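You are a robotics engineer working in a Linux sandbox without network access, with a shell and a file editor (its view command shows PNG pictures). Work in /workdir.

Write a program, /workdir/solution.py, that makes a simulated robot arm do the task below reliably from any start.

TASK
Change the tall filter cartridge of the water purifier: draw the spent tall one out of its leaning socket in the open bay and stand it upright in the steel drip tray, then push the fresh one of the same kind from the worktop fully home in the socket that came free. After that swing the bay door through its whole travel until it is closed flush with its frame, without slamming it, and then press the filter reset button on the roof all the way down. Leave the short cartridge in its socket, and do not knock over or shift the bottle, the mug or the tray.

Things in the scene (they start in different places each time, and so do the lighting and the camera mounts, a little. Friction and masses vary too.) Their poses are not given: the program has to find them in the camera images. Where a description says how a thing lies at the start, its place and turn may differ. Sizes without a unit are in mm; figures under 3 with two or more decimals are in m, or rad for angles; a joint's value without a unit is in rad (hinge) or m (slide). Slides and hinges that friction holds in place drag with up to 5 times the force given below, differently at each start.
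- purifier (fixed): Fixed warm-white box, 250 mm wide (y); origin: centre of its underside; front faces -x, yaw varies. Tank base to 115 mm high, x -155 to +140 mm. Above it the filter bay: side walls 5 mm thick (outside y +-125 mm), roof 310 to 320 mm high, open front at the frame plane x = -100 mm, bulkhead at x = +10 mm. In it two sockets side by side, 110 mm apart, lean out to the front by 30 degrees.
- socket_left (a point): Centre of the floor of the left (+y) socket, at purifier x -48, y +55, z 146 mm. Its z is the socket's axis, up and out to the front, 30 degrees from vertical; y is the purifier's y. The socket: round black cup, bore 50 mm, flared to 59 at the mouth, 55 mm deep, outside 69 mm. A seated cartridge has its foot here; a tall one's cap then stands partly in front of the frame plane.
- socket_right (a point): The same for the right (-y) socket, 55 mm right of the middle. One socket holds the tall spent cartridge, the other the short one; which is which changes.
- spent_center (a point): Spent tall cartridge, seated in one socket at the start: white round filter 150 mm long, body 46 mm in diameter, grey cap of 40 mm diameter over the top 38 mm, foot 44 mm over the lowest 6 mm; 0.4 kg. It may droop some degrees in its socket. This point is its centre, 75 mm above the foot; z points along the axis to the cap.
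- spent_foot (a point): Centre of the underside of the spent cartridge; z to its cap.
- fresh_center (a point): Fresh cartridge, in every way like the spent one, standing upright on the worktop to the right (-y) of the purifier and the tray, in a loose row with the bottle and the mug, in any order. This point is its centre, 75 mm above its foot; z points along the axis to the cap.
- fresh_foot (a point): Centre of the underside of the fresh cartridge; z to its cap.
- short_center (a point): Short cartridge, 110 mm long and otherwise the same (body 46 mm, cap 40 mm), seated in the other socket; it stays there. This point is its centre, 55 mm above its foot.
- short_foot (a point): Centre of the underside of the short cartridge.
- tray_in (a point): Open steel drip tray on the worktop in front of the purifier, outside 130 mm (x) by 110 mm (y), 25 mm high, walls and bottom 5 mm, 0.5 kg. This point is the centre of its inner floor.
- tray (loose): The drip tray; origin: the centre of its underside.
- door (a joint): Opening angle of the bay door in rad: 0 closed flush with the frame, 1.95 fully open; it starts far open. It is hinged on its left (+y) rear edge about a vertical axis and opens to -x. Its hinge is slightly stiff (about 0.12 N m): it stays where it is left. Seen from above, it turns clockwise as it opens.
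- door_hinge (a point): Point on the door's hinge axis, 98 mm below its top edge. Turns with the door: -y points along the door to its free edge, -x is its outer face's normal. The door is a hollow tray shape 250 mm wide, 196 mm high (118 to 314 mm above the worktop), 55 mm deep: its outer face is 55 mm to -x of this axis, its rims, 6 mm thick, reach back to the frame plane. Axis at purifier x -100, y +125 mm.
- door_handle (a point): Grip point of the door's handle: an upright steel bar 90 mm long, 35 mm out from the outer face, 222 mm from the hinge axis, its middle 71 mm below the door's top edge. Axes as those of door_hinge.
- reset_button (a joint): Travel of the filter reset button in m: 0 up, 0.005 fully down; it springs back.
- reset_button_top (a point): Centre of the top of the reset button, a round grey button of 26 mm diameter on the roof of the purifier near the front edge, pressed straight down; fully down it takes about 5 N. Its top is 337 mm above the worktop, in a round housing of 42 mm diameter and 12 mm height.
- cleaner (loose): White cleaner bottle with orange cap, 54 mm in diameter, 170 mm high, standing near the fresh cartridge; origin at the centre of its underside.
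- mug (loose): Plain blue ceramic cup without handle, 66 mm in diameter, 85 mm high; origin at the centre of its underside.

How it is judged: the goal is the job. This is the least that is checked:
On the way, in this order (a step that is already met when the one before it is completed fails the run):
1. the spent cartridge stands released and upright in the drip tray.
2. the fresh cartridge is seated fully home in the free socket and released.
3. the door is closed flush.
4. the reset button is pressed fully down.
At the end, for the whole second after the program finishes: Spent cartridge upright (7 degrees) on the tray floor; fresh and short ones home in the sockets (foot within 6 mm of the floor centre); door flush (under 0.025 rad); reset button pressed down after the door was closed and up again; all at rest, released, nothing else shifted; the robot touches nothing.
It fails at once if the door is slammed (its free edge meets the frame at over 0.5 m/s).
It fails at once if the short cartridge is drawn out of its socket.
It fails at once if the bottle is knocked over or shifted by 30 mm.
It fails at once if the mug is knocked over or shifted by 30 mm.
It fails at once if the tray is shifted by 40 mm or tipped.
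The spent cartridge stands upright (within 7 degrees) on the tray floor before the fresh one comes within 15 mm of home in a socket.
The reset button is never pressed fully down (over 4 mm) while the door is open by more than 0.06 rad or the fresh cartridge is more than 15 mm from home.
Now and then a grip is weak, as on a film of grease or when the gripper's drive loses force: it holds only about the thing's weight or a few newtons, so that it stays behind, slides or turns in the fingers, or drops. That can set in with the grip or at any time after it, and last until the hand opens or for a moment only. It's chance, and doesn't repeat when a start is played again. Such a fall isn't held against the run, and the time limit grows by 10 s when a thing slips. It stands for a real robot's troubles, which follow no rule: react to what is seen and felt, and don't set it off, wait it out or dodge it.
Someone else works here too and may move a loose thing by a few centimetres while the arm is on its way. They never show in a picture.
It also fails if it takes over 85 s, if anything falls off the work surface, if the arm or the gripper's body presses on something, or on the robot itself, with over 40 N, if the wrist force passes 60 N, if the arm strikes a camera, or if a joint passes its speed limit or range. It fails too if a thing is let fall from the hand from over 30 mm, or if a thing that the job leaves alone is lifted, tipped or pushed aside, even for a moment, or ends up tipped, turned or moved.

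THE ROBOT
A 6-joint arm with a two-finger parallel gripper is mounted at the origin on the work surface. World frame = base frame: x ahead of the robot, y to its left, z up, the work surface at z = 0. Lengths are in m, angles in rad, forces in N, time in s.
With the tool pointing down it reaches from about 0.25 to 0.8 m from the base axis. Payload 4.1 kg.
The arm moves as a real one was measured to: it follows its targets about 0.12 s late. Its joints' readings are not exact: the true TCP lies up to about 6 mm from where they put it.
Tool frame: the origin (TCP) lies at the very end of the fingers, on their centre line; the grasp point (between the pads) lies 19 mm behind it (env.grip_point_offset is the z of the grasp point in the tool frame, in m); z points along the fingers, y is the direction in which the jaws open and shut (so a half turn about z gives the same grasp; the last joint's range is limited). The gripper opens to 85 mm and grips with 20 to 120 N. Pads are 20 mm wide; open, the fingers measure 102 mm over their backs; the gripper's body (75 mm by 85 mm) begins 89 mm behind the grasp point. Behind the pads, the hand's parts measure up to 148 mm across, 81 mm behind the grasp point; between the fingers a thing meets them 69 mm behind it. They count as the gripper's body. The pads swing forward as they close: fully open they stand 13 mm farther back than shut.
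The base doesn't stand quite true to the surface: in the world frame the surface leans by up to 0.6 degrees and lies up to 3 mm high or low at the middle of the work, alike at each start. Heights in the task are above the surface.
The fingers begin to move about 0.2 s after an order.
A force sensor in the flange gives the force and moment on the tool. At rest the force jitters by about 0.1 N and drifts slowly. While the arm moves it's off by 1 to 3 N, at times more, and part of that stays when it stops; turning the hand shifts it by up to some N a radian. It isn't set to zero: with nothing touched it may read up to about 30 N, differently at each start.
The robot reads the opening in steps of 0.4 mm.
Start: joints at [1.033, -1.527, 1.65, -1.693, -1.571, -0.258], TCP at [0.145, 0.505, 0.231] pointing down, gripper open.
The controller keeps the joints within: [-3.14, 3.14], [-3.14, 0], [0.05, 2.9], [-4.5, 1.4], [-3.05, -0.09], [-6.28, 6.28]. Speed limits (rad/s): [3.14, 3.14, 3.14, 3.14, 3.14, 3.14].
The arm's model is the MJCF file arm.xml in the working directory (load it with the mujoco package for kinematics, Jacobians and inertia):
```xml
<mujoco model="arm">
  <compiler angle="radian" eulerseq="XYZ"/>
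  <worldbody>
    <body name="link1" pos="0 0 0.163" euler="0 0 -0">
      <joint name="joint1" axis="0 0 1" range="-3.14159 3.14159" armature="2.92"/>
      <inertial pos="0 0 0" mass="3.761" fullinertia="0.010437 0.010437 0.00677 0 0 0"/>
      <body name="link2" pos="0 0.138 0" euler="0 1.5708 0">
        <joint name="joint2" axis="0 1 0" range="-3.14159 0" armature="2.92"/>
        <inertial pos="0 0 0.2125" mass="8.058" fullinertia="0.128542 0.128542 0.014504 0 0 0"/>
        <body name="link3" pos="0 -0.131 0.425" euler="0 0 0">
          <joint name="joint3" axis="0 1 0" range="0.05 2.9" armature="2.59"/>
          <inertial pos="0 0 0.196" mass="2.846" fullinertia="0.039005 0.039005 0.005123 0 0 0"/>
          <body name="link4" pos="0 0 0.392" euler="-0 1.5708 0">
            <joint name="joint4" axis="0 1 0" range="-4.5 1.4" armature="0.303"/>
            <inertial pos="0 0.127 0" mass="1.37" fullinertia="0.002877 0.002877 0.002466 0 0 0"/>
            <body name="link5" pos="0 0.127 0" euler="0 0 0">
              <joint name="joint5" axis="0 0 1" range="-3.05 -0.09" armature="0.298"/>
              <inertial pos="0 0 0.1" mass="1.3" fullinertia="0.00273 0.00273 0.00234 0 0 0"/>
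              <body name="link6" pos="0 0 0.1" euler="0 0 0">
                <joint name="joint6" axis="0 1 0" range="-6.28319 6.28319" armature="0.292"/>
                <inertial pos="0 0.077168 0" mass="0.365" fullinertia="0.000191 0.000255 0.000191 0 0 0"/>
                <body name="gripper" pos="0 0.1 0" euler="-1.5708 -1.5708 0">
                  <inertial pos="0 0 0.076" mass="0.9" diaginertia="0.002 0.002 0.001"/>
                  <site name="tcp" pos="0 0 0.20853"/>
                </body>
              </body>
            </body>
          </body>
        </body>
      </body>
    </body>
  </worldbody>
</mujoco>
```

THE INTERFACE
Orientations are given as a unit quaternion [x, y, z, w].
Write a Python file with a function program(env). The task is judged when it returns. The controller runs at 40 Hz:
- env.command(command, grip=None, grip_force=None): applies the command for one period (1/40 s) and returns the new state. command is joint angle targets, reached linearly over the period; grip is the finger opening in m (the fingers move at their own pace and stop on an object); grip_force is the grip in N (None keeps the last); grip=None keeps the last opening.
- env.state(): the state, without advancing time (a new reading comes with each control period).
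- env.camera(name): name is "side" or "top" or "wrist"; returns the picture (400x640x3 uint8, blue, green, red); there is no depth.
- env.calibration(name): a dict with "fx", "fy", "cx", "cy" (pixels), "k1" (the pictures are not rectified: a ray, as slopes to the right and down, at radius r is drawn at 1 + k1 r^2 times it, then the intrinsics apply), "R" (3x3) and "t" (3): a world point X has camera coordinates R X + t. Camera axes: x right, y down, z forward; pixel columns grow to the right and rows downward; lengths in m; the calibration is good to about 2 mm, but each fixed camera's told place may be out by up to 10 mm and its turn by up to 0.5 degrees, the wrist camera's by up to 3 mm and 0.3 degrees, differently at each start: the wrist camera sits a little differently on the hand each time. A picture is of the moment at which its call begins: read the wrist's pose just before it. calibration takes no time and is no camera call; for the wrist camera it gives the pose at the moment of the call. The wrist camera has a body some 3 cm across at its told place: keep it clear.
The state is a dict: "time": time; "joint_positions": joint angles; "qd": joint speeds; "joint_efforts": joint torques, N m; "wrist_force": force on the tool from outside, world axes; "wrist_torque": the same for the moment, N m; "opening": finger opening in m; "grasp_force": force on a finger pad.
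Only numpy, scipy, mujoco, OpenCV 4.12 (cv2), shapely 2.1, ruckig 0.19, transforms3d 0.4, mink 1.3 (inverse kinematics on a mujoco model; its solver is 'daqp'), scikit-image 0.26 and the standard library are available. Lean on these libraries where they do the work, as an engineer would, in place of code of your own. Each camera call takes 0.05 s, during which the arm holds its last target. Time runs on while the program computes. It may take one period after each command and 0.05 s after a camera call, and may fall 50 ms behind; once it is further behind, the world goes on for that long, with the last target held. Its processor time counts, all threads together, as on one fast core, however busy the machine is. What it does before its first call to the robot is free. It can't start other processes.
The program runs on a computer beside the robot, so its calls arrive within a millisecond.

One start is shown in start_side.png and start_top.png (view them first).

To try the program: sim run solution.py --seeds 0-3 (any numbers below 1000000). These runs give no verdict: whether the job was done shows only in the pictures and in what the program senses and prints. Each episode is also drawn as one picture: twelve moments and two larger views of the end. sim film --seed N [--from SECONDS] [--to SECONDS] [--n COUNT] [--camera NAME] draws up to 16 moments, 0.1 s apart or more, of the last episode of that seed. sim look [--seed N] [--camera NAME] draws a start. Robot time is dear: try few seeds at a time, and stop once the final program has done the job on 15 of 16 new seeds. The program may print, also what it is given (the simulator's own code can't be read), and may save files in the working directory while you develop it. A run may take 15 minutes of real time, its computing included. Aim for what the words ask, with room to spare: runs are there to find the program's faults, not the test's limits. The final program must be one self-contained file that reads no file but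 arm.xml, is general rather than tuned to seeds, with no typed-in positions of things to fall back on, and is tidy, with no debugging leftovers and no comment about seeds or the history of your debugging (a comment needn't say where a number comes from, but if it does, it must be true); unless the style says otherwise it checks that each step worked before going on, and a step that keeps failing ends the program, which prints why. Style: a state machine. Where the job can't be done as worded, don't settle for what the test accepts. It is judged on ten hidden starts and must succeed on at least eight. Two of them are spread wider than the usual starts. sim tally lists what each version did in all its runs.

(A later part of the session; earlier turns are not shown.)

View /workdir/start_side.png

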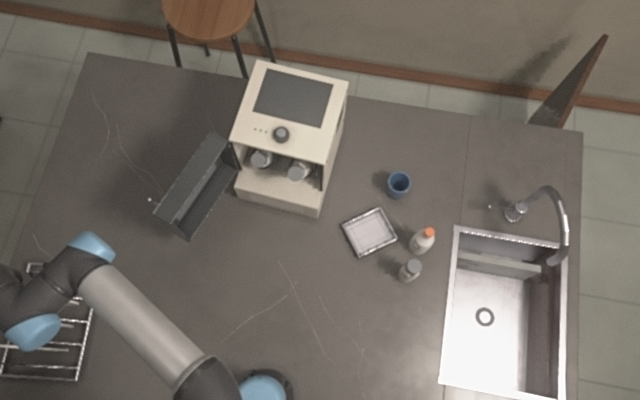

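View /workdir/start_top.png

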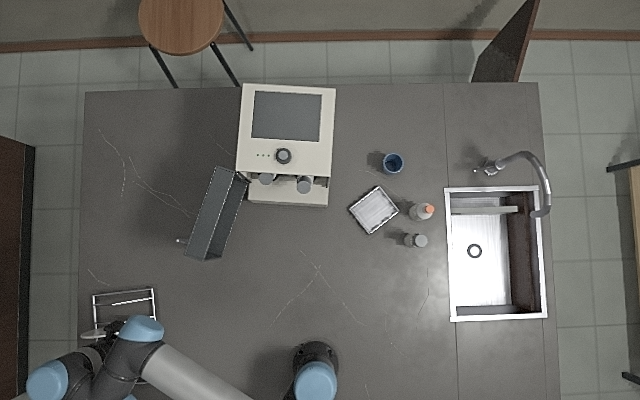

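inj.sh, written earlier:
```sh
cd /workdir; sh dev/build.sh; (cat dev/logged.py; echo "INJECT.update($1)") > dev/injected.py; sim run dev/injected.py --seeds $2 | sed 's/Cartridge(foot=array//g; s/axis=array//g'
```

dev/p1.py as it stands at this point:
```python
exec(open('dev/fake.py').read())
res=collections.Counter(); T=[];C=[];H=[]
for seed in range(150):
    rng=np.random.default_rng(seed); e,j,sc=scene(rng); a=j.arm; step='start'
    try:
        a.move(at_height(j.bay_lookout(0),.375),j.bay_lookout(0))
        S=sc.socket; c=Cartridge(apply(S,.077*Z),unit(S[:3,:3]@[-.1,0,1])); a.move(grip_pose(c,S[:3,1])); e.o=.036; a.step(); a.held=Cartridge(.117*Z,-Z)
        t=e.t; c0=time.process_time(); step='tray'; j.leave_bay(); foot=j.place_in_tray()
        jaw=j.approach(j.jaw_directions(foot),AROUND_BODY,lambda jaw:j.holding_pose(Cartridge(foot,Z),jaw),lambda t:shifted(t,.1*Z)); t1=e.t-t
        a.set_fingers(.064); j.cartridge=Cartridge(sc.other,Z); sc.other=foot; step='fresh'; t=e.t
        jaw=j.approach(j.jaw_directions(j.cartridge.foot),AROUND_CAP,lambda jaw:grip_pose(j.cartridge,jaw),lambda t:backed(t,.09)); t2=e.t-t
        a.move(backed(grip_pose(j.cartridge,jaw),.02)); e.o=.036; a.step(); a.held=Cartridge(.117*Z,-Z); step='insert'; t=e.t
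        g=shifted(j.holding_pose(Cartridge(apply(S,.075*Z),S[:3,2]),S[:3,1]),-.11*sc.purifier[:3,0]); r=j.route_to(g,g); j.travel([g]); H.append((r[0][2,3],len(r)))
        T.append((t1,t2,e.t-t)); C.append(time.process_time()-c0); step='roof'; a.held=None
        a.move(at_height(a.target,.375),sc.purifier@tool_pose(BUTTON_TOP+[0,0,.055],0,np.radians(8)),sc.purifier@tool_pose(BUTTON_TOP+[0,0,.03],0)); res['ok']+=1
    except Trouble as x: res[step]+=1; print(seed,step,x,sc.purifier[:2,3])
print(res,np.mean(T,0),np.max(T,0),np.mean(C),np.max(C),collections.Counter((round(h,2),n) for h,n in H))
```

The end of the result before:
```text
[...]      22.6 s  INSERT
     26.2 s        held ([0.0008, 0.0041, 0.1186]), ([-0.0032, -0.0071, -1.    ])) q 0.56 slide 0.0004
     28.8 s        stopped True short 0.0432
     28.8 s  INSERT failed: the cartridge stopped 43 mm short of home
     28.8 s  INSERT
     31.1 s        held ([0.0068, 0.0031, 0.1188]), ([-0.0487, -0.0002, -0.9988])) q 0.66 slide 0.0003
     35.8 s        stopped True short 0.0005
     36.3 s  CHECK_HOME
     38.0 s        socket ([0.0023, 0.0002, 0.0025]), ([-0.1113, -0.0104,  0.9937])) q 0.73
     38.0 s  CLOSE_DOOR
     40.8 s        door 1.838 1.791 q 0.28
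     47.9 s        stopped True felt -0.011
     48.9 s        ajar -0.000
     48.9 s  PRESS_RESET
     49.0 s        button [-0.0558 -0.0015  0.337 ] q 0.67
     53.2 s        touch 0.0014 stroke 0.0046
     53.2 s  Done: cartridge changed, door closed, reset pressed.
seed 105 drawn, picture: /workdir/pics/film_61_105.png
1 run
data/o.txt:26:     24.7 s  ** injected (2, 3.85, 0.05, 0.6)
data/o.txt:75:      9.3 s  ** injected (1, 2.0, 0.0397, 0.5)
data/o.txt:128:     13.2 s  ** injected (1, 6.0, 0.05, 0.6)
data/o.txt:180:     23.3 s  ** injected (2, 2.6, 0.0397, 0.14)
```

```bash
cd /workdir && cat dev/tr.py; python dev/tr.py 16049 26.0 36 0.15; grep -A28 "^seed 105" data/out_100-107.txt | tail -12
```

```bash
cd /workdir && sim film --seed 105 --from 26 --to 36 --n 12 --camera wrist
```

```text
import sys
exec(open('dev/vis.py').read())
log,pics=pickle.load(open(f'data/r_{sys.argv[1]}.pkl','rb'))
m=mujoco.MjModel.from_xml_path('arm.xml'); cfg=mink.Configuration(m)
def fk(q): cfg.update(q); return cfg.get_transform_frame_to_world('tcp','site').as_matrix()
if len(sys.argv)>2:
    a,b=map(float,sys.argv[2:4]); n=int(sys.argv[4]) if len(sys.argv)>4 else 2; f0=None
    for q,g,s in [l for l in log if a<=l[2]['time']<=b][::n]:
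        if f0 is None: f0=s['wrist_force']; t0=s['wrist_torque']
        T=fk(s['joint_positions']); print('%.3f'%s['time'],(T[:3,3]*1000).round(1),((fk(q)-T)[:3,3]*1000).round(1),'F',(s['wrist_force']-f0).round(1),'M',(s['wrist_torque']-t0).round(2),g,'%.1f %.1f'%(s['opening']*1000,s['grasp_force']))
else:
    ims=[]
    for k,im,n,s in pics[2:]:
        im=im.copy(); cv2.putText(im,'%s %.1f'%(n,s['time']),(5,20),0,.7,(0,255,255),2); ims.append(im)
    tile(ims,3)
     21.6 s        standing [ 0.3757 -0.4034  0.0031] q 0.63
     22.3 s        opening 0.0360 force 70.5
     23.0 s        held ([0.0003, 0.001 , 0.1177]), ([-0.0004, -0.0004, -1.    ])) q 0.52 slide 0.0000
     23.0 s  INSERT
     26.6 s        held ([0.0009, 0.001 , 0.1178]), ([-0.0042,  0.0033, -1.    ])) q 0.57 slide 0.0000
     31.1 s        stopped True short 0.0004
     31.6 s  CHECK_HOME
--
seed 105 drawn, picture: /workdir/pics/film_51_105.png
seed 106 drawn, picture: /workdir/pics/film_51_106.png
seed 107 drawn, picture: /workdir/pics/film_51_107.png
8 run
Traceback (most recent call last):
  File "/workdir/dev/tr.py", line 7, in <module>
    a,b=map(float,sys.argv[2:4]); n=int(sys.argv[4]) if len(sys.argv)>4 else 2; f0=None
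                                    ~~~^^^^^^^^^^^^^
ValueError: invalid literal for int() with base 10: '0.15'
```

```text
picture: /workdir/pics/part_1_105.png
```

```bash
cd /workdir && python dev/tr.py 16049 26.0 36 5; python dev/tr.py 16049
```

View /workdir/pics/part_1_105.png

```text
26.000 [510.9  48.2 315.6] [8.3 0.4 0.6] F [0. 0. 0.] M [0. 0. 0.] 0.026 36.0 70.5
26.125 [518.1  48.5 315.3] [1.4 0.  0.8] F [-1.7  0.3  0.5] M [ 0.01  0.13 -0.01] 0.026 36.0 70.5
26.617 [519.3  48.6 315.5] [ 0.2 -0.   0.6] F [-1.8 -0.4  0.9] M [-0.01  0.24  0.01] 0.026 36.0 70.5
26.742 [519.6  48.6 315.5] [2.2 0.  0.4] F [-2.1 -0.4  0.2] M [ 0.    0.28 -0.  ] 0.026 36.0 70.5
26.867 [523.2  48.7 315.2] [ 6.9  0.1 -0.2] F [-2.2  0.1  0.7] M [-0.02  0.31  0.  ] 0.026 36.0 70.5
26.992 [531.5  48.9 314.2] [ 8.5  0.2 -0.4] F [-2.  -0.7  0.5] M [-0.01  0.25  0.  ] 0.026 36.0 70.5
27.117 [541.2  49.1 313.1] [ 8.7  0.2 -0.4] F [-1.8  0.1  0.1] M [-0.01  0.24 -0.  ] 0.026 36.0 70.5
27.242 [551.1  49.3 311.9] [ 8.7  0.2 -0.4] F [-2.2  0.2  0.2] M [0.01 0.23 0.  ] 0.026 36.0 70.5
27.367 [560.7  49.5 310.7] [ 6.5  0.1 -0.1] F [-1.5 -0.6  0.2] M [-0.01  0.17  0.01] 0.026 36.0 70.5
27.492 [566.7  49.7 309.9] [1.9 0.  0.6] F [-1.1 -0.4  0.1] M [-0.01  0.15 -0.02] 0.026 36.0 70.5
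27.617 [568.1  49.7 309.8] [ 0.4 -0.   0.7] F [-1.4 -0.6  0.8] M [-0.    0.22  0.02] 0.026 36.0 70.5
27.742 [568.3  49.7 309.8] [ 0.6 -0.   0.1] F [-2.1 -0.4  0.8] M [0.02 0.23 0.  ] 0.026 36.0 70.5
27.867 [569.1  49.8 308.7] [ 1.4  0.  -1.5] F [-2.1 -0.2  1. ] M [-0.    0.25  0.01] 0.026 36.0 70.5
27.992 [570.5  49.8 306.1] [ 1.5  0.  -1.6] F [-1.8 -0.3  1.1] M [0.02 0.26 0.01] 0.026 36.0 70.5
28.117 [572.   49.9 303.4] [ 1.6  0.  -1.6] F [-1.9 -0.3  0.4] M [ 0.01  0.25 -0.01] 0.026 36.0 70.5
28.242 [573.5  49.9 300.7] [ 1.6  0.  -1.7] F [-1.8 -0.9  1.1] M [ 0.02  0.24 -0.01] 0.026 36.0 70.5
28.367 [575.   50.  297.9] [ 1.6  0.  -1.6] F [-1.4 -0.2  1.3] M [ 0.01  0.25 -0.01] 0.026 36.0 70.5
28.492 [576.6  50.  295.2] [ 1.6  0.  -1.6] F [-1.2 -0.1  1.2] M [ 0.02  0.19 -0.  ] 0.026 36.0 70.5
28.617 [578.3  50.1 292.8] [ 1.4  0.  -1.9] F [-1.1  0.3  2.9] M [ 0.04 -0.4   0.  ] 0.026 36.0 70.6
28.742 [579.9  50.1 290.3] [ 1.3  0.  -2.1] F [-0.9 -0.1  2.6] M [ 0.06 -0.65  0.03] 0.026 36.0 70.6
28.867 [581.8  50.2 289.4] [-0.7 -0.  -0. ] F [-6.7  0.7 15.9] M [ 0.3  -0.66  0.17] 0.026 36.0 72.1
28.992 [580.8  50.3 289.6] [-2.  -0.1  3.7] F [0.5 0.2 0.7] M [ 0.25 -0.49  0.12] 0.026 36.0 70.6
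29.117 [577.2  50.1 295. ] [-5.  -0.2 10. ] F [-1.7 -0.6 -0.1] M [-0.02  0.27 -0.03] 0.026 36.0 70.5
29.242 [571.3  49.9 305.5] [-4.5 -0.2  6.6] F [-1.7 -0.   1.3] M [ 0.01  0.19 -0.  ] 0.026 36.0 70.5
29.367 [564.7  49.6 311. ] [-11.2  -0.4   1.6] F [ 0.  -0.8  0.9] M [-0.   -0.01 -0.02] 0.026 36.0 70.5
29.492 [548.1  48.9 311.8] [-23.3  -0.9   1.1] F [ 0.7 -0.1  1.4] M [ 0.03  0.   -0.03] 0.026 36.0 70.5
29.617 [518.6  47.7 312.4] [-28.   -1.    0.8] F [-0.6  0.3  1.1] M [-0.02  0.17 -0.02] 0.026 36.0 70.5
29.742 [486.9  46.4 313. ] [-20.4  -0.7   0.5] F [-2.4 -0.4 -0.2] M [-0.01  0.42 -0.04] 0.026 36.0 70.5
29.867 [466.1  45.7 313.3] [-7.7 -0.3  0.3] F [-2.9  0.3  0.3] M [-0.01  0.5  -0.02] 0.026 36.0 70.5
29.992 [459.   45.5 313.3] [-0.9 -0.   0.4] F [-1.4  0.1  0.7] M [-0.01  0.34 -0.03] 0.026 36.0 70.5
30.117 [458.   45.4 313.9] [-0.  -0.   3.2] F [-1.1 -0.2 -0.6] M [-0.01  0.25 -0.01] 0.026 36.0 70.5
30.242 [457.1  45.4 316.4] [-1.7 -0.1  1.2] F [-0.8 -0.6  0.3] M [-0.    0.13 -0.01] 0.026 36.0 70.5
30.367 [455.4  45.3 317. ] [ 0.4 -0.   0.6] F [-1.3 -0.4  0.2] M [ 0.01  0.26 -0.  ] 0.026 36.0 70.5
30.492 [457.3  45.4 317.1] [8.6 0.3 0.4] F [-3.1 -0.4  0.2] M [0.   0.45 0.  ] 0.026 36.0 70.5
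30.617 [470.   45.8 317.3] [18.9  0.8  0.1] F [-2.6 -1.1  1.2] M [-0.    0.42 -0.01] 0.026 36.0 70.5
30.742 [492.3  46.7 317. ] [18.9  0.8  0.1] F [-1.8 -0.8  0.4] M [ 0.01  0.18 -0.01] 0.026 36.0 70.5
30.867 [511.5  47.4 316.5] [8.3 0.4 0.6] F [-0.8 -0.4 -0.5] M [ 0.01 -0.03  0.03] 0.026 36.0 70.5
30.992 [518.7  47.8 316.2] [1.4 0.1 0.9] F [-1.1 -0.4 -0. ] M [-0.    0.13 -0.01] 0.026 36.0 70.5
31.117 [519.8  47.9 316.4] [ 0.4 -0.   0.7] F [-2.1 -0.1  0.4] M [-0.    0.21  0.01] 0.026 36.0 70.5
31.600 [520.   47.9 316.4] [1.4 0.  0.5] F [-2.2 -0.2  0.5] M [0.   0.26 0.  ] 0.026 36.0 70.5
31.725 [522.6  48.  316.2] [ 6.1  0.2 -0.1] F [-2.5 -0.4  0.6] M [0.01 0.34 0.  ] 0.026 36.0 70.5
31.850 [530.3  48.3 315.3] [ 8.4  0.3 -0.4] F [-1.9 -0.   0.8] M [-0.01  0.3   0.  ] 0.026 36.0 70.5
31.975 [539.9  48.7 314.1] [ 8.7  0.4 -0.4] F [-2.1  0.1  0.3] M [-0.02  0.29 -0.01] 0.026 36.0 70.5
32.100 [549.7  49.1 312.9] [ 8.7  0.4 -0.3] F [-1.7 -1.1  1.2] M [-0.01  0.31  0.01] 0.026 36.0 70.5
32.225 [559.5  49.5 311.7] [ 7.3  0.3 -0.1] F [-1.8  0.6  0.4] M [-0.02  0.29  0.01] 0.026 36.0 70.5
32.350 [566.5  49.8 310.7] [2.6 0.1 0.6] F [-1.6 -0.4  0.3] M [-0.02  0.27 -0.  ] 0.026 36.0 70.5
32.475 [568.5  49.9 310.5] [0.6 0.  0.8] F [-2.1  0.   0.3] M [-0.03  0.33 -0.01] 0.026 36.0 70.5
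32.600 [568.7  49.9 310.5] [ 0.4 -0.   0.5] F [-2.2 -0.2  0.3] M [-0.03  0.35  0.01] 0.026 36.0 70.5
32.725 [569.3  49.9 309.8] [ 1.3  0.  -1.4] F [-2.3 -0.1  0. ] M [-0.03  0.34 -0.  ] 0.026 36.0 70.5
32.850 [570.6  50.  307.4] [ 1.5  0.  -1.6] F [-1.8 -0.1  0.5] M [-0.04  0.36  0.01] 0.026 36.0 70.5
32.975 [572.1  50.  304.6] [ 1.6  0.  -1.6] F [-1.9 -0.2  0.9] M [-0.03  0.35 -0.  ] 0.026 36.0 70.5
33.100 [573.7  50.1 301.9] [ 1.6  0.  -1.6] F [-1.6 -0.5  0.4] M [-0.02  0.35  0.  ] 0.026 36.0 70.5
33.225 [575.2  50.1 299.2] [ 1.6  0.  -1.6] F [-1.8  0.3  0.5] M [-0.01  0.37 -0.  ] 0.026 36.0 70.5
33.350 [576.7  50.2 296.5] [ 1.6  0.  -1.6] F [-1.6  0.2  1.2] M [-0.01  0.37 -0.01] 0.026 36.0 70.5
33.475 [578.2  50.3 293.7] [ 1.6  0.  -1.6] F [-2.2  0.2  0.9] M [-0.02  0.38 -0.01] 0.026 36.0 70.5
33.600 [579.8  50.3 291. ] [ 1.6  0.  -1.6] F [-1.9 -0.5  0.6] M [-0.    0.36 -0.01] 0.026 36.0 70.5
33.725 [581.3  50.3 288.3] [ 1.6  0.  -1.6] F [-1.2 -0.3  0.8] M [-0.02  0.35 -0.  ] 0.026 36.0 70.5
33.850 [582.8  50.4 285.6] [ 1.6  0.  -1.6] F [-1.8 -0.5  0.5] M [-0.01  0.37 -0.  ] 0.026 36.0 70.5
33.975 [584.4  50.5 282.8] [ 1.6  0.  -1.6] F [-2.2  0.   0.5] M [-0.03  0.36  0.  ] 0.026 36.0 70.5
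34.100 [585.9  50.5 280.1] [ 1.6  0.  -1.6] F [-1.6 -0.2  0.9] M [-0.03  0.36 -0.02] 0.026 36.0 70.5
34.225 [587.4  50.6 277.4] [ 1.6  0.  -1.6] F [-1.4 -0.4  0.6] M [-0.03  0.37  0.01] 0.026 36.0 70.5
34.350 [589.   50.6 274.7] [ 1.6  0.  -1.6] F [-1.4 -0.2  0.7] M [-0.02  0.35  0.01] 0.026 36.0 70.5
34.475 [590.5  50.7 272. ] [ 1.6  0.  -1.6] F [-1.9 -0.1  0.4] M [-0.02  0.37  0.02] 0.026 36.0 70.5
34.600 [592.   50.7 269.2] [ 1.6  0.  -1.6] F [-0.9 -0.2  0.8] M [-0.04  0.36  0.  ] 0.026 36.0 70.5
34.725 [593.6  50.8 266.5] [ 1.6  0.  -1.6] F [-1.6 -0.9  0.7] M [-0.02  0.38  0.02] 0.026 36.0 70.5
34.850 [595.1  50.8 263.8] [ 1.6  0.  -1.6] F [-1.9 -0.   0.6] M [-0.04  0.35 -0.  ] 0.026 36.0 70.5
34.975 [596.6  50.9 261.1] [ 1.5  0.  -1.4] F [-1.6 -0.2  1.3] M [-0.02  0.38 -0.02] 0.026 36.0 70.5
35.100 [597.9  51.  258.8] [ 1.  -0.  -0.5] F [-1.7  0.1  0.4] M [-0.03  0.37 -0.  ] 0.026 36.0 70.5
35.225 [598.7  51.  257.4] [ 0.9  0.  -0.4] F [-1.8 -0.4  0.3] M [-0.02  0.36 -0.02] 0.026 36.0 70.5
35.350 [599.4  51.  256.1] [ 0.9 -0.  -0.4] F [-1.8 -0.6  0.8] M [-0.01  0.37  0.  ] 0.026 36.0 70.5
35.475 [600.2  51.  254.7] [ 0.9  0.  -0.4] F [-1.4 -0.8  1.1] M [-0.01  0.36 -0.01] 0.026 36.0 70.5
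35.600 [600.9  51.1 253.4] [ 0.9  0.  -0.4] F [-1.8 -0.4  1.1] M [-0.03  0.37 -0.01] 0.026 36.0 70.5
35.725 [601.7  51.1 252.3] [ 0.9  0.  -0.5] F [-7.2 -0.8  8.5] M [0.05 0.68 0.06] 0.026 36.0 71.4
35.850 [602.1  51.1 252.5] [-0.1 -0.  -0.2] F [-10.   -0.7   9.2] M [0.03 1.1  0.06] 0.064 36.0 71.8
35.975 [601.8  51.1 252.4] [0.1 0.  0. ] F [-7.3 -0.7  7.1] M [-0.04  0.8   0.04] 0.064 36.0 71.5
```

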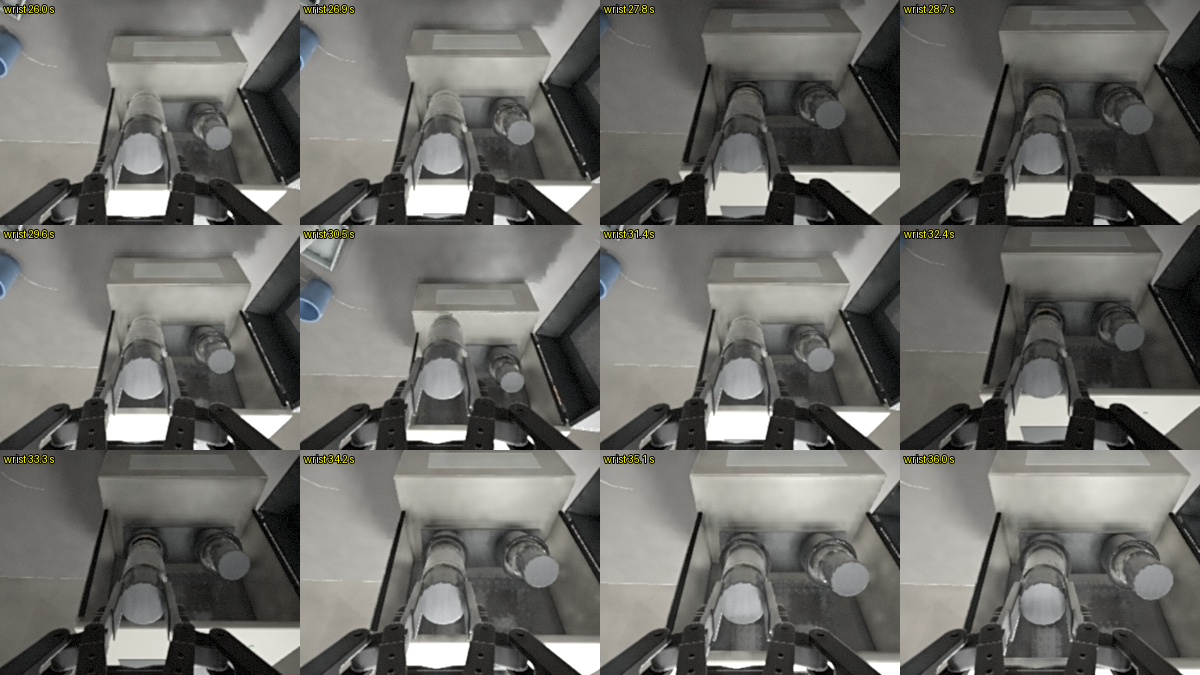

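```bash
cd /workdir && sh dev/inj.sh "{'16049':(1,6.2,0.05,0.6),'05566':(1,4.2,0.05,0.6)}" 105,107 | cut -c1-170; python dev/p2.py | tail -25
```

```text
seed 105: ran (62.98 s, 5.55 s of it while the program computed)
  peaks (forces smoothed over 0.04 s; joint_speed as a share of its limit): {'wrist_N': 13.84, 'joint_speed': 0.65}; upsets: ['fresh was moved 29 mm at 33.7 s']
  printed:
    tag 16049
      0.0 s  SURVEY
      3.6 s        purifier [ 0.7069  0.1137 -0.0017] q 0.83 side -1 0.71 door 1.84 0.97 tray [ 0.4427 -0.2167] fresh [ 0.3549 -0.4183 -0.0017]
      3.6 s  GRIP_SEATED
      5.4 s        seated ([ 0.0013, -0.    ,  0.001 ]), ([-0.0589, -0.001 ,  0.9983])) q 0.53
      7.3 s        opening 0.0360 force 70.4
      7.3 s  DRAW_OUT
      9.0 s        held ([0.0017, 0.0008, 0.1175]), ([-0.0052,  0.0022, -1.    ])) q 0.55 slide -0.0002
      9.0 s  SET_DOWN
     12.0 s        held ([0.0011, 0.001 , 0.1176]), ([-0.0023,  0.0057, -1.    ])) q 0.63 slide 0.0001
     12.0 s        tray [ 0.4435 -0.2184 -0.0017]
     13.4 s        held ([0.001 , 0.0011, 0.1176]), ([-0.0012,  0.0056, -1.    ])) q 0.58 slide -0.0000
     13.4 s        tray [ 0.4419 -0.2188 -0.0017]
     13.8 s  ** injected (1, 6.2, 0.05, 0.6)
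     14.3 s        touch 0.0213
     14.4 s        held ([-0.0417,  0.002 ,  0.1483]), ([ 0.2217,  0.0013, -0.9751])) q 0.53 slide 0.0359
     14.4 s  SET_DOWN failed: the cartridge came down on the tray's rim
     14.4 s  SET_DOWN
     16.7 s        held ([-0.042 ,  0.0006,  0.1485]), ([ 0.2253,  0.0088, -0.9743])) q 0.46 slide 0.0003
     16.7 s        tray [ 0.4401 -0.2174 -0.0017]
     18.2 s        held ([-0.0421,  0.0005,  0.1486]), ([ 0.2265,  0.0102, -0.9739])) q 0.58 slide 0.0000
     18.2 s        tray [ 0.4405 -0.2174 -0.0017]
     21.7 s        touch -0.0153
     23.1 s        standing [ 0.4523 -0.2153 -0.012 ] q 0.19
     23.1 s  SET_DOWN failed: no upright cartridge is seen there
     23.1 s  LOOK_NEARBY
     23.6 s        standing [ 0.4069 -0.2435 -0.0119] q 0.31
     23.6 s  LOOK_NEARBY failed: no upright cartridge is seen there
     23.6 s  SEARCH
     27.0 s        guesses [(([ 0.4184, -0.2473, -0.017 ]), ([0., 0., 1.])), 0.3962514700184164)]
     31.2 s        standing [ 0.4235 -0.2505 -0.017 ] q 0.44
     32.2 s        standing [ 0.423  -0.2495 -0.017 ] q 0.47
     32.2 s  GRIP_STANDING
     34.0 s        standing [ 0.3805 -0.4048 -0.0169] q 0.42
     34.9 s        standing [ 0.3801 -0.4067 -0.0168] q 0.40
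     36.0 s        standing [ 0.376  -0.4035 -0.017 ] q 0.40
     36.6 s        opening 0.0406 force 71.7
     37.3 s        held ([0.0017, 0.0002, 0.1149]), ([ 0.0451, -0.0015, -0.999 ])) q 0.46 slide -0.0034
     37.3 s  INSERT
     41.0 s        held ([0.0016, 0.0003, 0.1148]), ([ 0.0441, -0.003 , -0.999 ])) q 0.46 slide -0.0002
     44.2 s        stopped True short 0.0244
     44.7 s  CHECK_HOME
     46.5 s        socket ([ 0.0017, -0.0002,  0.0063]), ([-0.0993,  0.0086,  0.995 ])) q 0.71
     46.5 s  CLOSE_DOOR
     49.2 s        door 1.838 1.794 q 0.28
     56.3 s        stopped True felt -0.010
     57.4 s        ajar -0.000
     57.4 s  PRESS_RESET
     57.5 s        button [-0.0559 -0.0015  0.337 ] q 0.67
     61.7 s        touch 0.0017 stroke 0.0048
     61.7 s  Done: cartridge changed, door closed, reset pressed.
seed 107: ran (47.58 s, 2.73 s of it while the program computed)
  peaks (forces smoothed over 0.04 s; joint_speed as a share of its limit): {'wrist_N': 13.36, 'joint_speed': 0.63}
  printed:
    tag 05566
      0.0 s  SURVEY
      3.9 s        purifier [ 0.7085  0.0618 -0.0038] q 0.71 side -1 0.84 door 1.66 0.86 tray [ 0.3984 -0.2735] fresh [ 0.5685 -0.4022 -0.0038]
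      3.9 s  GRIP_SEATED
      5.7 s        seated ([ 0.0011, -0.0001,  0.0013]), ([-0.0508,  0.0084,  0.9987])) q 0.44
      7.6 s        opening 0.0364 force 70.3
      7.6 s  DRAW_OUT
      9.3 s        held ([0.0029, 0.0004, 0.1171]), ([-0.0142,  0.0014, -0.9999])) q 0.56 slide -0.0004
      9.3 s  SET_DOWN
     11.7 s  ** injected (1, 4.2, 0.05, 0.6)
     12.3 s        held ([ 0.0149, -0.0005,  0.1318]), ([-0.0396,  0.0069, -0.9992])) q 0.31 slide 0.0155
     12.3 s        tray [ 0.3905 -0.2709 -0.0038]
     13.4 s  SET_DOWN failed: the cartridge slipped out of the fingers
     13.4 s  LOOK_NEARBY
     15.2 s        standing [ 0.4008 -0.2734  0.0018] q 0.50
     16.3 s        standing [ 0.3981 -0.2734  0.002 ] q 0.63
     16.3 s  GRIP_STANDING
     18.1 s        standing [ 0.5614 -0.4028 -0.0035] q 0.69
     19.0 s        standing [ 0.5618 -0.4031 -0.0028] q 0.68
     20.1 s        standing [ 0.5619 -0.4032 -0.0022] q 0.63
     20.7 s        opening 0.0364 force 71.2
     21.4 s        held ([0.0002, 0.0003, 0.1167]), ([-0.0032,  0.0005, -1.    ])) q 0.66 slide -0.0004
     21.4 s  INSERT
     24.8 s        held ([0.0007, 0.0006, 0.116 ]), ([-0.0093,  0.0015, -1.    ])) q 0.59 slide -0.0008
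     29.5 s        stopped True short -0.0004
     30.0 s  CHECK_HOME
     31.8 s        socket ([0.0023, 0.0001, 0.0031]), ([-0.1173, -0.0053,  0.9931])) q 0.71
     31.8 s  CLOSE_DOOR
     34.4 s        door 1.657 1.668 q 0.91
     41.1 s        stopped True felt 0.002
     42.1 s        ajar -0.000
     42.1 s  PRESS_RESET
     42.2 s        button [-0.0581 -0.0002  0.3369] q 0.67
     46.3 s        touch 0.0034 stroke 0.0049
     46.3 s  Done: cartridge changed, door closed, reset pressed.
seed 105 drawn, picture: /workdir/pics/film_63_105.png
seed 107 drawn, picture: /workdir/pics/film_63_107.png
2 run
12 grip there is no room for the hand [0.512 0.009 0.023] [ 0.264 -0.964  0.   ] 0.0
44 grip there is no room for the hand [0.371 0.099 0.023] [0.863 0.505 0.   ] 0.0
49 grip there is no room for the hand [0.485 0.055 0.023] [ 0.531 -0.848  0.   ] 0.0
60 grip there is no room for the hand [ 0.576 -0.212  0.023] [0.91  0.414 0.   ] 0.0
62 grip there is no room for the hand [0.504 0.045 0.023] [ 0.489 -0.872  0.   ] 0.0
71 next there is no clear way to [ 0.415 -0.131  0.207] [ 0.603 -0.299  0.023] [-0.277  0.961  0.   ] 0.4
74 stand there is no clear way to [ 0.456 -0.192  0.197] [0.389 0.031 0.023] [0.009 1.    0.   ] 0.1
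76 stand there is no clear way to [ 0.443 -0.098  0.177] [ 0.537 -0.194  0.023] [-0.848 -0.531  0.   ] 0.1
80 grip there is no room for the hand [ 0.456 -0.009  0.023] [0.519 0.855 0.   ] 0.0
84 stand there is no clear way to [ 0.487 -0.242  0.177] [0.488 0.068 0.023] [ 0.995 -0.104  0.   ] 0.1
111 grip there is no room for the hand [ 0.379 -0.035  0.023] [0.95  0.311 0.   ] 0.0
114 grip there is no room for the hand [0.455 0.087 0.023] [0.952 0.306 0.   ] 0.0
125 stand there is no clear way to [0.46  0.022 0.228] [ 0.486 -0.04   0.023] [ 0.312 -0.95   0.   ] 0.3
127 grip there is no room for the hand [0.487 0.061 0.023] [ 0.319 -0.948  0.   ] 0.0
138 stand there is no clear way to [ 0.498 -0.128  0.195] [ 0.31  -0.184  0.023] [-0.993  0.121  0.   ] 0.1
139 grip there is no room for the hand [0.509 0.111 0.023] [-0.173  0.985  0.   ] 0.0
140 stand there is no clear way to [ 0.373 -0.285  0.177] [ 0.538 -0.235  0.023] [-0.058 -0.998  0.   ] 0.1
141 grip there is no room for the hand [0.494 0.072 0.023] [0.159 0.987 0.   ] 0.0
144 grip there is no room for the hand [ 0.364 -0.232  0.023] [0.987 0.158 0.   ] 0.0
145 grip there is no room for the hand [ 0.503 -0.283  0.023] [-0.997 -0.077  0.   ] 0.0
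149 grip there is no room for the hand [ 0.505 -0.092  0.023] [-0.175  0.985  0.   ] 0.0
Counter({('ok', 45): 41, ('ok', 88): 36, ('ok', 60): 30, ('ok', 75): 22, 'grip': 14, 'stand': 6, 'next': 1}) 12.745736434108652 15.475000000000142 0.20384895456589142 0.45711775700000246
```

```bash
cd /workdir && python dev/tr.py 16049 13.4 15.2 2; grep -h " touch [-0-9.]*$" data/*.txt | awk '{print $NF}' | sort -n | tr '\n' ' '; grep -h "short " data/out*.txt | awk '{print $NF}' | sort -n | tr '\n' ' '; grep -h " socket (" data/out*.txt | cut -c20-60; sim film --seed 105 --from 13.5 --to 23 --n 16 --camera side
```

```bash
cd /workdir && python dev/tr.py 16049
```

View /workdir/data/m.png

```text
13.817 [ 443.3 -220.1  147.6] [ 0.2 -0.2  0.3] F [0. 0. 0.] M [0. 0. 0.] 0.026 36.0 70.5
13.867 [ 443.3 -220.1  147.6] [ 0.2 -0.2  0.3] F [ 0.3  0.  -0. ] M [-0.02 -0.    0.02] 0.026 36.0 70.5
13.917 [ 443.3 -220.1  147.6] [ 0.2 -0.2  0.1] F [ 0.7  0.4 -0.1] M [-0.01  0.01 -0.  ] 0.026 36.0 70.5
13.967 [ 443.4 -220.1  147.5] [ 0.2 -0.1 -1. ] F [0.6 0.1 0.3] M [-0.02  0.   -0.03] 0.026 36.0 70.5
14.017 [ 443.4 -220.2  147. ] [ 0.1 -0.1 -1.8] F [ 0.4 -0.2  0.4] M [-0.02 -0.   -0.01] 0.026 36.0 70.5
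14.067 [ 443.4 -220.2  146.2] [ 0.1 -0.1 -2.2] F [-0.3 -0.1  4.3] M [-0.03 -0.   -0.  ] 0.026 42.1 0.0
14.117 [ 443.5 -220.3  145.3] [ 0.  -0.  -2.3] F [ 0.1 -0.3  4.1] M [-0.01 -0.02 -0.02] 0.026 48.9 0.0
14.167 [ 443.5 -220.4  144.3] [-0.   0.1 -2.4] F [ 0.3 -0.5  3.6] M [-0.1   0.06 -0.01] 0.026 50.0 0.0
14.217 [ 443.5 -220.4  143.2] [ 0.   0.1 -2.4] F [ 0.5 -0.1  4.9] M [-0.13 -0.06 -0.02] 0.026 50.0 0.1
14.267 [ 443.5 -220.5  142.2] [-0.   0.1  0.5] F [0.2 0.6 3.8] M [ 0.02 -0.05 -0.02] 0.026 44.0 0.0
14.317 [ 443.6 -220.5  142. ] [-0.1  0.1  0.7] F [-0.2 -2.6 15.8] M [-0.63  0.2  -0.02] 0.026 37.1 36.8
14.367 [ 443.8 -220.7  142.7] [-0.3  0.3 -0. ] F [0.4 0.1 6.1] M [-0.05  0.07 -0.02] 0.026 34.5 71.0
14.417 [ 443.6 -220.5  142.8] [-0.1  0.1 -0.1] F [0.  0.1 5. ] M [-0.13  0.1  -0.03] 0.026 34.5 70.9
15.008 [ 443.5 -220.5  142.8] [-0.   0.1 -0.1] F [ 0.3 -0.4  4.7] M [-0.18  0.08 -0.01] 0.026 34.5 70.9
15.058 [ 443.5 -220.5  142.8] [-0.   0.1  0.5] F [-0.1 -0.3  4.3] M [-0.19  0.09 -0.02] 0.026 34.5 70.9
15.108 [ 443.4 -220.4  142.9] [0.1 0.  2.5] F [ 0.3 -0.5  0.5] M [-0.2   0.02 -0.03] 0.026 34.5 70.6
15.158 [ 443.3 -220.2  143.6] [ 0.2 -0.2  6.4] F [ 0.8  0.5 -1.5] M [-0.01 -0.03 -0.03] 0.026 34.5 70.5
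-0.0045 -0.0010 0.0012 0.0020 0.0032 0.0037 0.0040 0.0047 0.0049 0.0049 0.0050 0.0054 0.0084 0.0322 home 0.0004 0.0005 0.0009 0.0013 0.0018 0.0018 0.0039 0.0047 0.0053 0.0432 socket ([ 0.0023, -0.0003,  0.0074]), ([-
socket ([ 0.0026, -0.0002,  0.0034]), ([-
socket ([ 0.0022, -0.0001,  0.0072]), ([-
socket ([0.0023, 0.    , 0.0071]), ([-0.1
socket ([-0.0002,  0.0002,  0.0009]), ([ 
socket ([0.0021, 0.0003, 0.0067]), ([-0.1
socket ([-0.0003,  0.0001,  0.0009]), ([ 
socket ([ 0.0009, -0.0001,  0.0013]), ([-
socket ([0.0026, 0.0002, 0.0031]), ([-0.1
socket ([0.0023, 0.0002, 0.0025]), ([-0.1
picture: /workdir/pics/part_2_105.png
```

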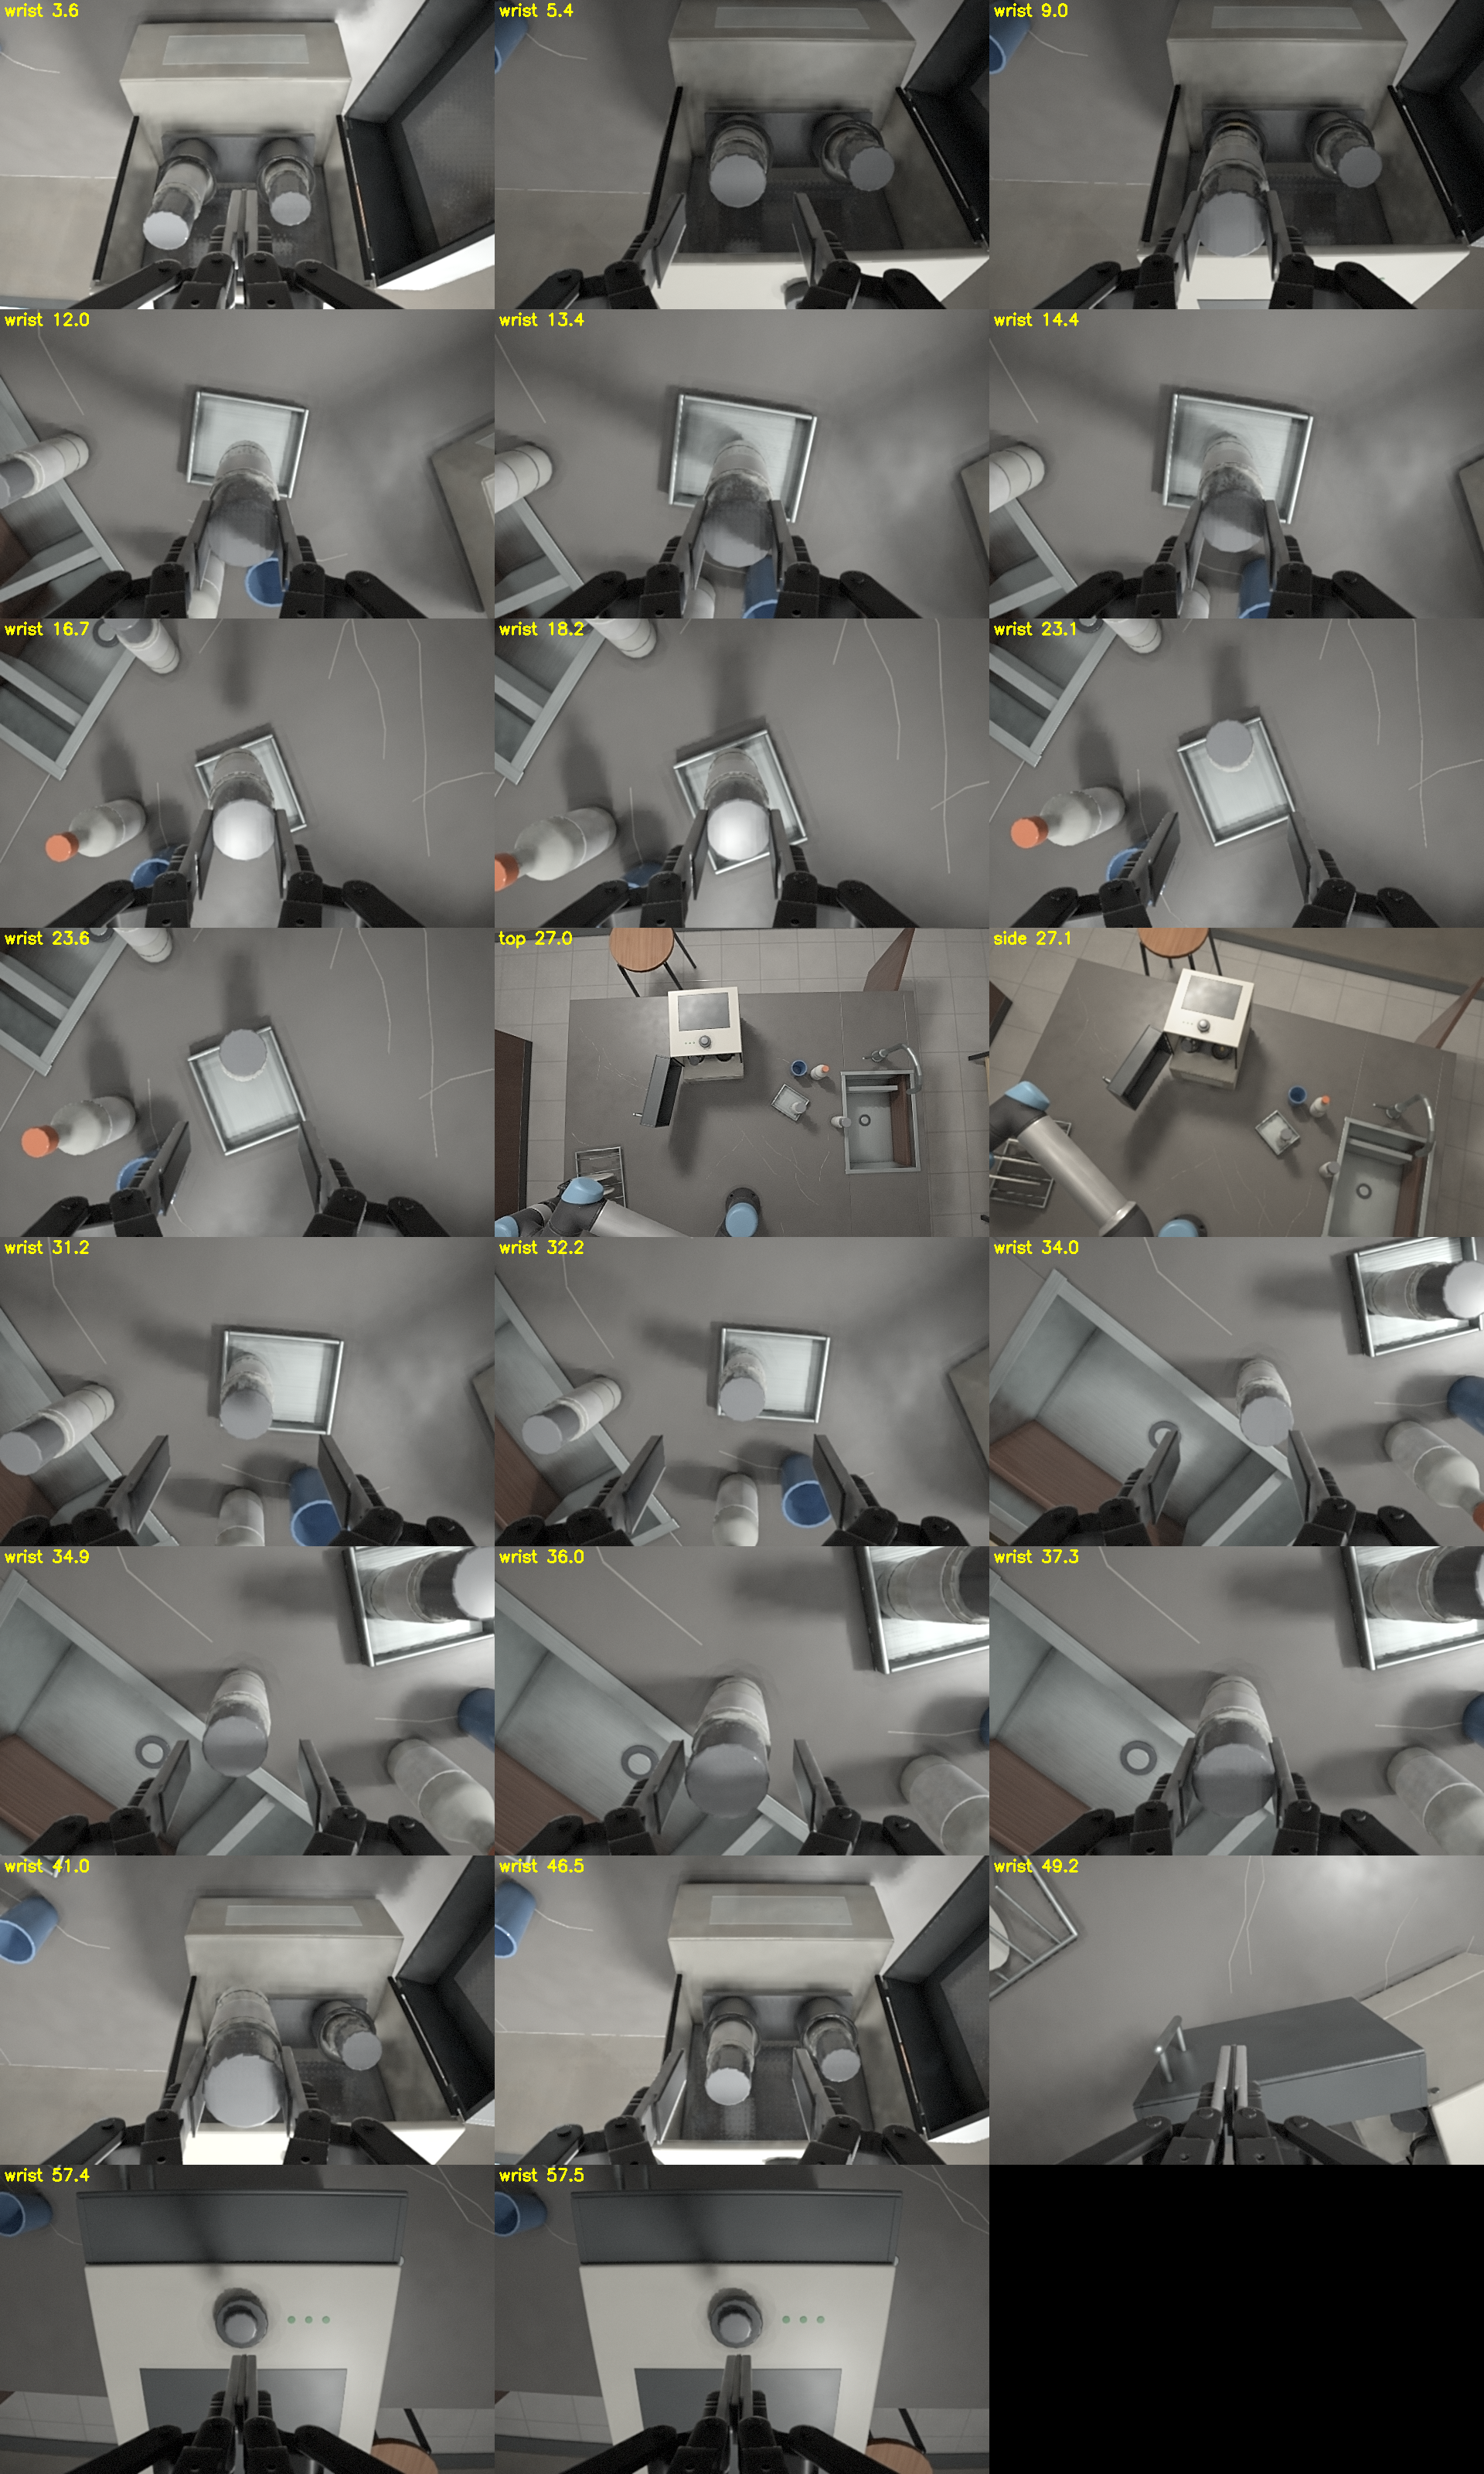

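```bash
cd /workdir && cp data/r_16049.pkl data/keep_slide.pkl && cat > dev/p4.py <<'E'
exec(open('dev/fake.py').read())
import pickle
log,pics=pickle.load(open('data/keep_slide.pkl','rb'))
a=Arm(Fake())
for k,im,n,s in pics:
  if n=='wrist' and 14<s['time']<19:
    view=View(im,k,camera_pose(k)); tool=a.forward(s['joint_positions']); hide_fingers(view,tool,s['opening'])
    expected=Cartridge(np.array([0.001,0.0011,0.1176]),unit(np.array([-0.0012,0.0056,-1.]))).moved(tool)
    height = (apply(tool, GRASP_POINT) - expected.foot) @ expected.axis
    turns, slides, shifts = np.moveaxis(grid(np.arange(-0.7, 0.71, 0.025), np.arange(-0.003, 0.037, 0.003),np.arange(-0.0075, 0.008, 0.0025)).reshape(-1, 3, 1), 1, 0)
    axes = Rotation.from_rotvec(turns * tool[:3, 1]).apply(expected.axis)
    feet = expected.at(height) - (height + slides) * axes + shifts * np.cross(tool[:3, 1], axes)
    starts = [expected] + [guess for guess, _ in best_cartridges([view], feet, axes, 6, 0.006)]+[Cartridge(expected.at(-d),expected.axis) for d in (.012,.018,.021,.024,.03)]
    print(s['time'])
    for st in starts:
        c,q=fit_cartridge([view], st, [0.001, 0.001, 0.008], height); c=c.moved(np.linalg.inv(tool)); print('  ',c.foot,c.axis,'%.2f'%q, c.at(.15))
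E
python dev/p4.py
```

```text
14.4417
   [0.001 0.001 0.118] [-0.001  0.006 -1.   ] 0.25 [ 0.001  0.002 -0.032]
   [-0.037  0.001  0.134] [ 0.242  0.004 -0.97 ] 0.50 [-0.     0.001 -0.011]
   [-0.042  0.002  0.148] [ 0.221  0.001 -0.975] 0.53 [-0.008  0.002  0.002]
   [-0.019  0.001  0.114] [ 0.2    0.005 -0.98 ] 0.48 [ 0.011  0.002 -0.033]
   [-0.03  -0.     0.142] [ 0.177  0.008 -0.984] 0.42 [-0.004  0.001 -0.006]
   [-0.039  0.001  0.143] [ 0.224  0.007 -0.975] 0.48 [-0.005  0.002 -0.003]
   [-0.029  0.001  0.148] [ 0.146  0.007 -0.989] 0.49 [-0.008  0.002 -0.   ]
   [ 0.002 -0.     0.13 ] [-0.005  0.009 -1.   ] 0.33 [ 0.002  0.001 -0.02 ]
   [-0.     0.001  0.135] [-0.001  0.009 -1.   ] 0.37 [-0.     0.002 -0.015]
   [0.    0.001 0.138] [-0.003  0.005 -1.   ] 0.27 [-0.     0.002 -0.012]
   [ 0.001 -0.     0.142] [ 0.002  0.008 -1.   ] 0.27 [ 0.001  0.001 -0.008]
   [ 0.001 -0.     0.147] [-0.004  0.009 -1.   ] 0.28 [ 0.001  0.001 -0.003]
16.7333
   [0.002 0.001 0.118] [-0.003  0.007 -1.   ] 0.24 [ 0.001  0.002 -0.032]
   [-0.019  0.001  0.134] [ 0.148  0.003 -0.989] 0.49 [ 0.003  0.001 -0.014]
   [-0.019  0.001  0.125] [ 0.169  0.005 -0.986] 0.52 [ 0.007  0.002 -0.022]
   [-0.022  0.001  0.149] [ 0.1    0.007 -0.995] 0.49 [-0.007  0.002 -0.   ]
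   [-0.018  0.     0.143] [ 0.1    0.013 -0.995] 0.47 [-0.003  0.002 -0.006]
   [-0.03   0.002  0.145] [ 0.17   0.003 -0.985] 0.51 [-0.004  0.003 -0.003]
   [-0.044  0.001  0.148] [ 0.245  0.007 -0.969] 0.49 [-0.007  0.002  0.002]
   [0.001 0.002 0.13 ] [-0.002  0.007 -1.   ] 0.36 [ 0.001  0.003 -0.02 ]
   [0.001 0.002 0.136] [-0.002  0.006 -1.   ] 0.43 [ 0.001  0.002 -0.014]
   [0.002 0.001 0.139] [-0.     0.002 -1.   ] 0.31 [ 0.002  0.002 -0.011]
   [0.001 0.001 0.142] [ 0.001  0.003 -1.   ] 0.32 [ 0.001  0.002 -0.008]
   [0.002 0.    0.148] [-0.003  0.009 -1.   ] 0.26 [ 0.001  0.002 -0.002]
18.1583
   [0.002 0.001 0.118] [-0.001  0.007 -1.   ] 0.39 [ 0.002  0.002 -0.032]
   [-0.019  0.002  0.122] [ 0.172  0.001 -0.985] 0.49 [ 0.007  0.002 -0.026]
   [-0.02   0.001  0.134] [ 0.147  0.005 -0.989] 0.49 [ 0.002  0.002 -0.014]
   [-0.021  0.001  0.146] [ 0.101  0.01  -0.995] 0.55 [-0.006  0.003 -0.003]
   [-0.044  0.001  0.148] [ 0.242  0.006 -0.97 ] 0.48 [-0.007  0.002  0.002]
   [-0.018  0.001  0.116] [ 0.174  0.003 -0.985] 0.48 [ 0.008  0.002 -0.031]
   [-0.02   0.001  0.128] [ 0.17   0.002 -0.985] 0.48 [ 0.006  0.002 -0.02 ]
   [0.001 0.    0.129] [-0.003  0.009 -1.   ] 0.41 [ 0.001  0.002 -0.021]
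   [0.    0.001 0.136] [-0.     0.009 -1.   ] 0.39 [ 0.     0.002 -0.014]
   [-0.     0.001  0.138] [-0.003  0.01  -1.   ] 0.40 [-0.     0.002 -0.012]
   [0.001 0.    0.142] [-0.     0.008 -1.   ] 0.32 [ 0.001  0.002 -0.008]
   [0.003 0.    0.148] [-0.006  0.01  -1.   ] 0.33 [ 0.002  0.002 -0.002]
```

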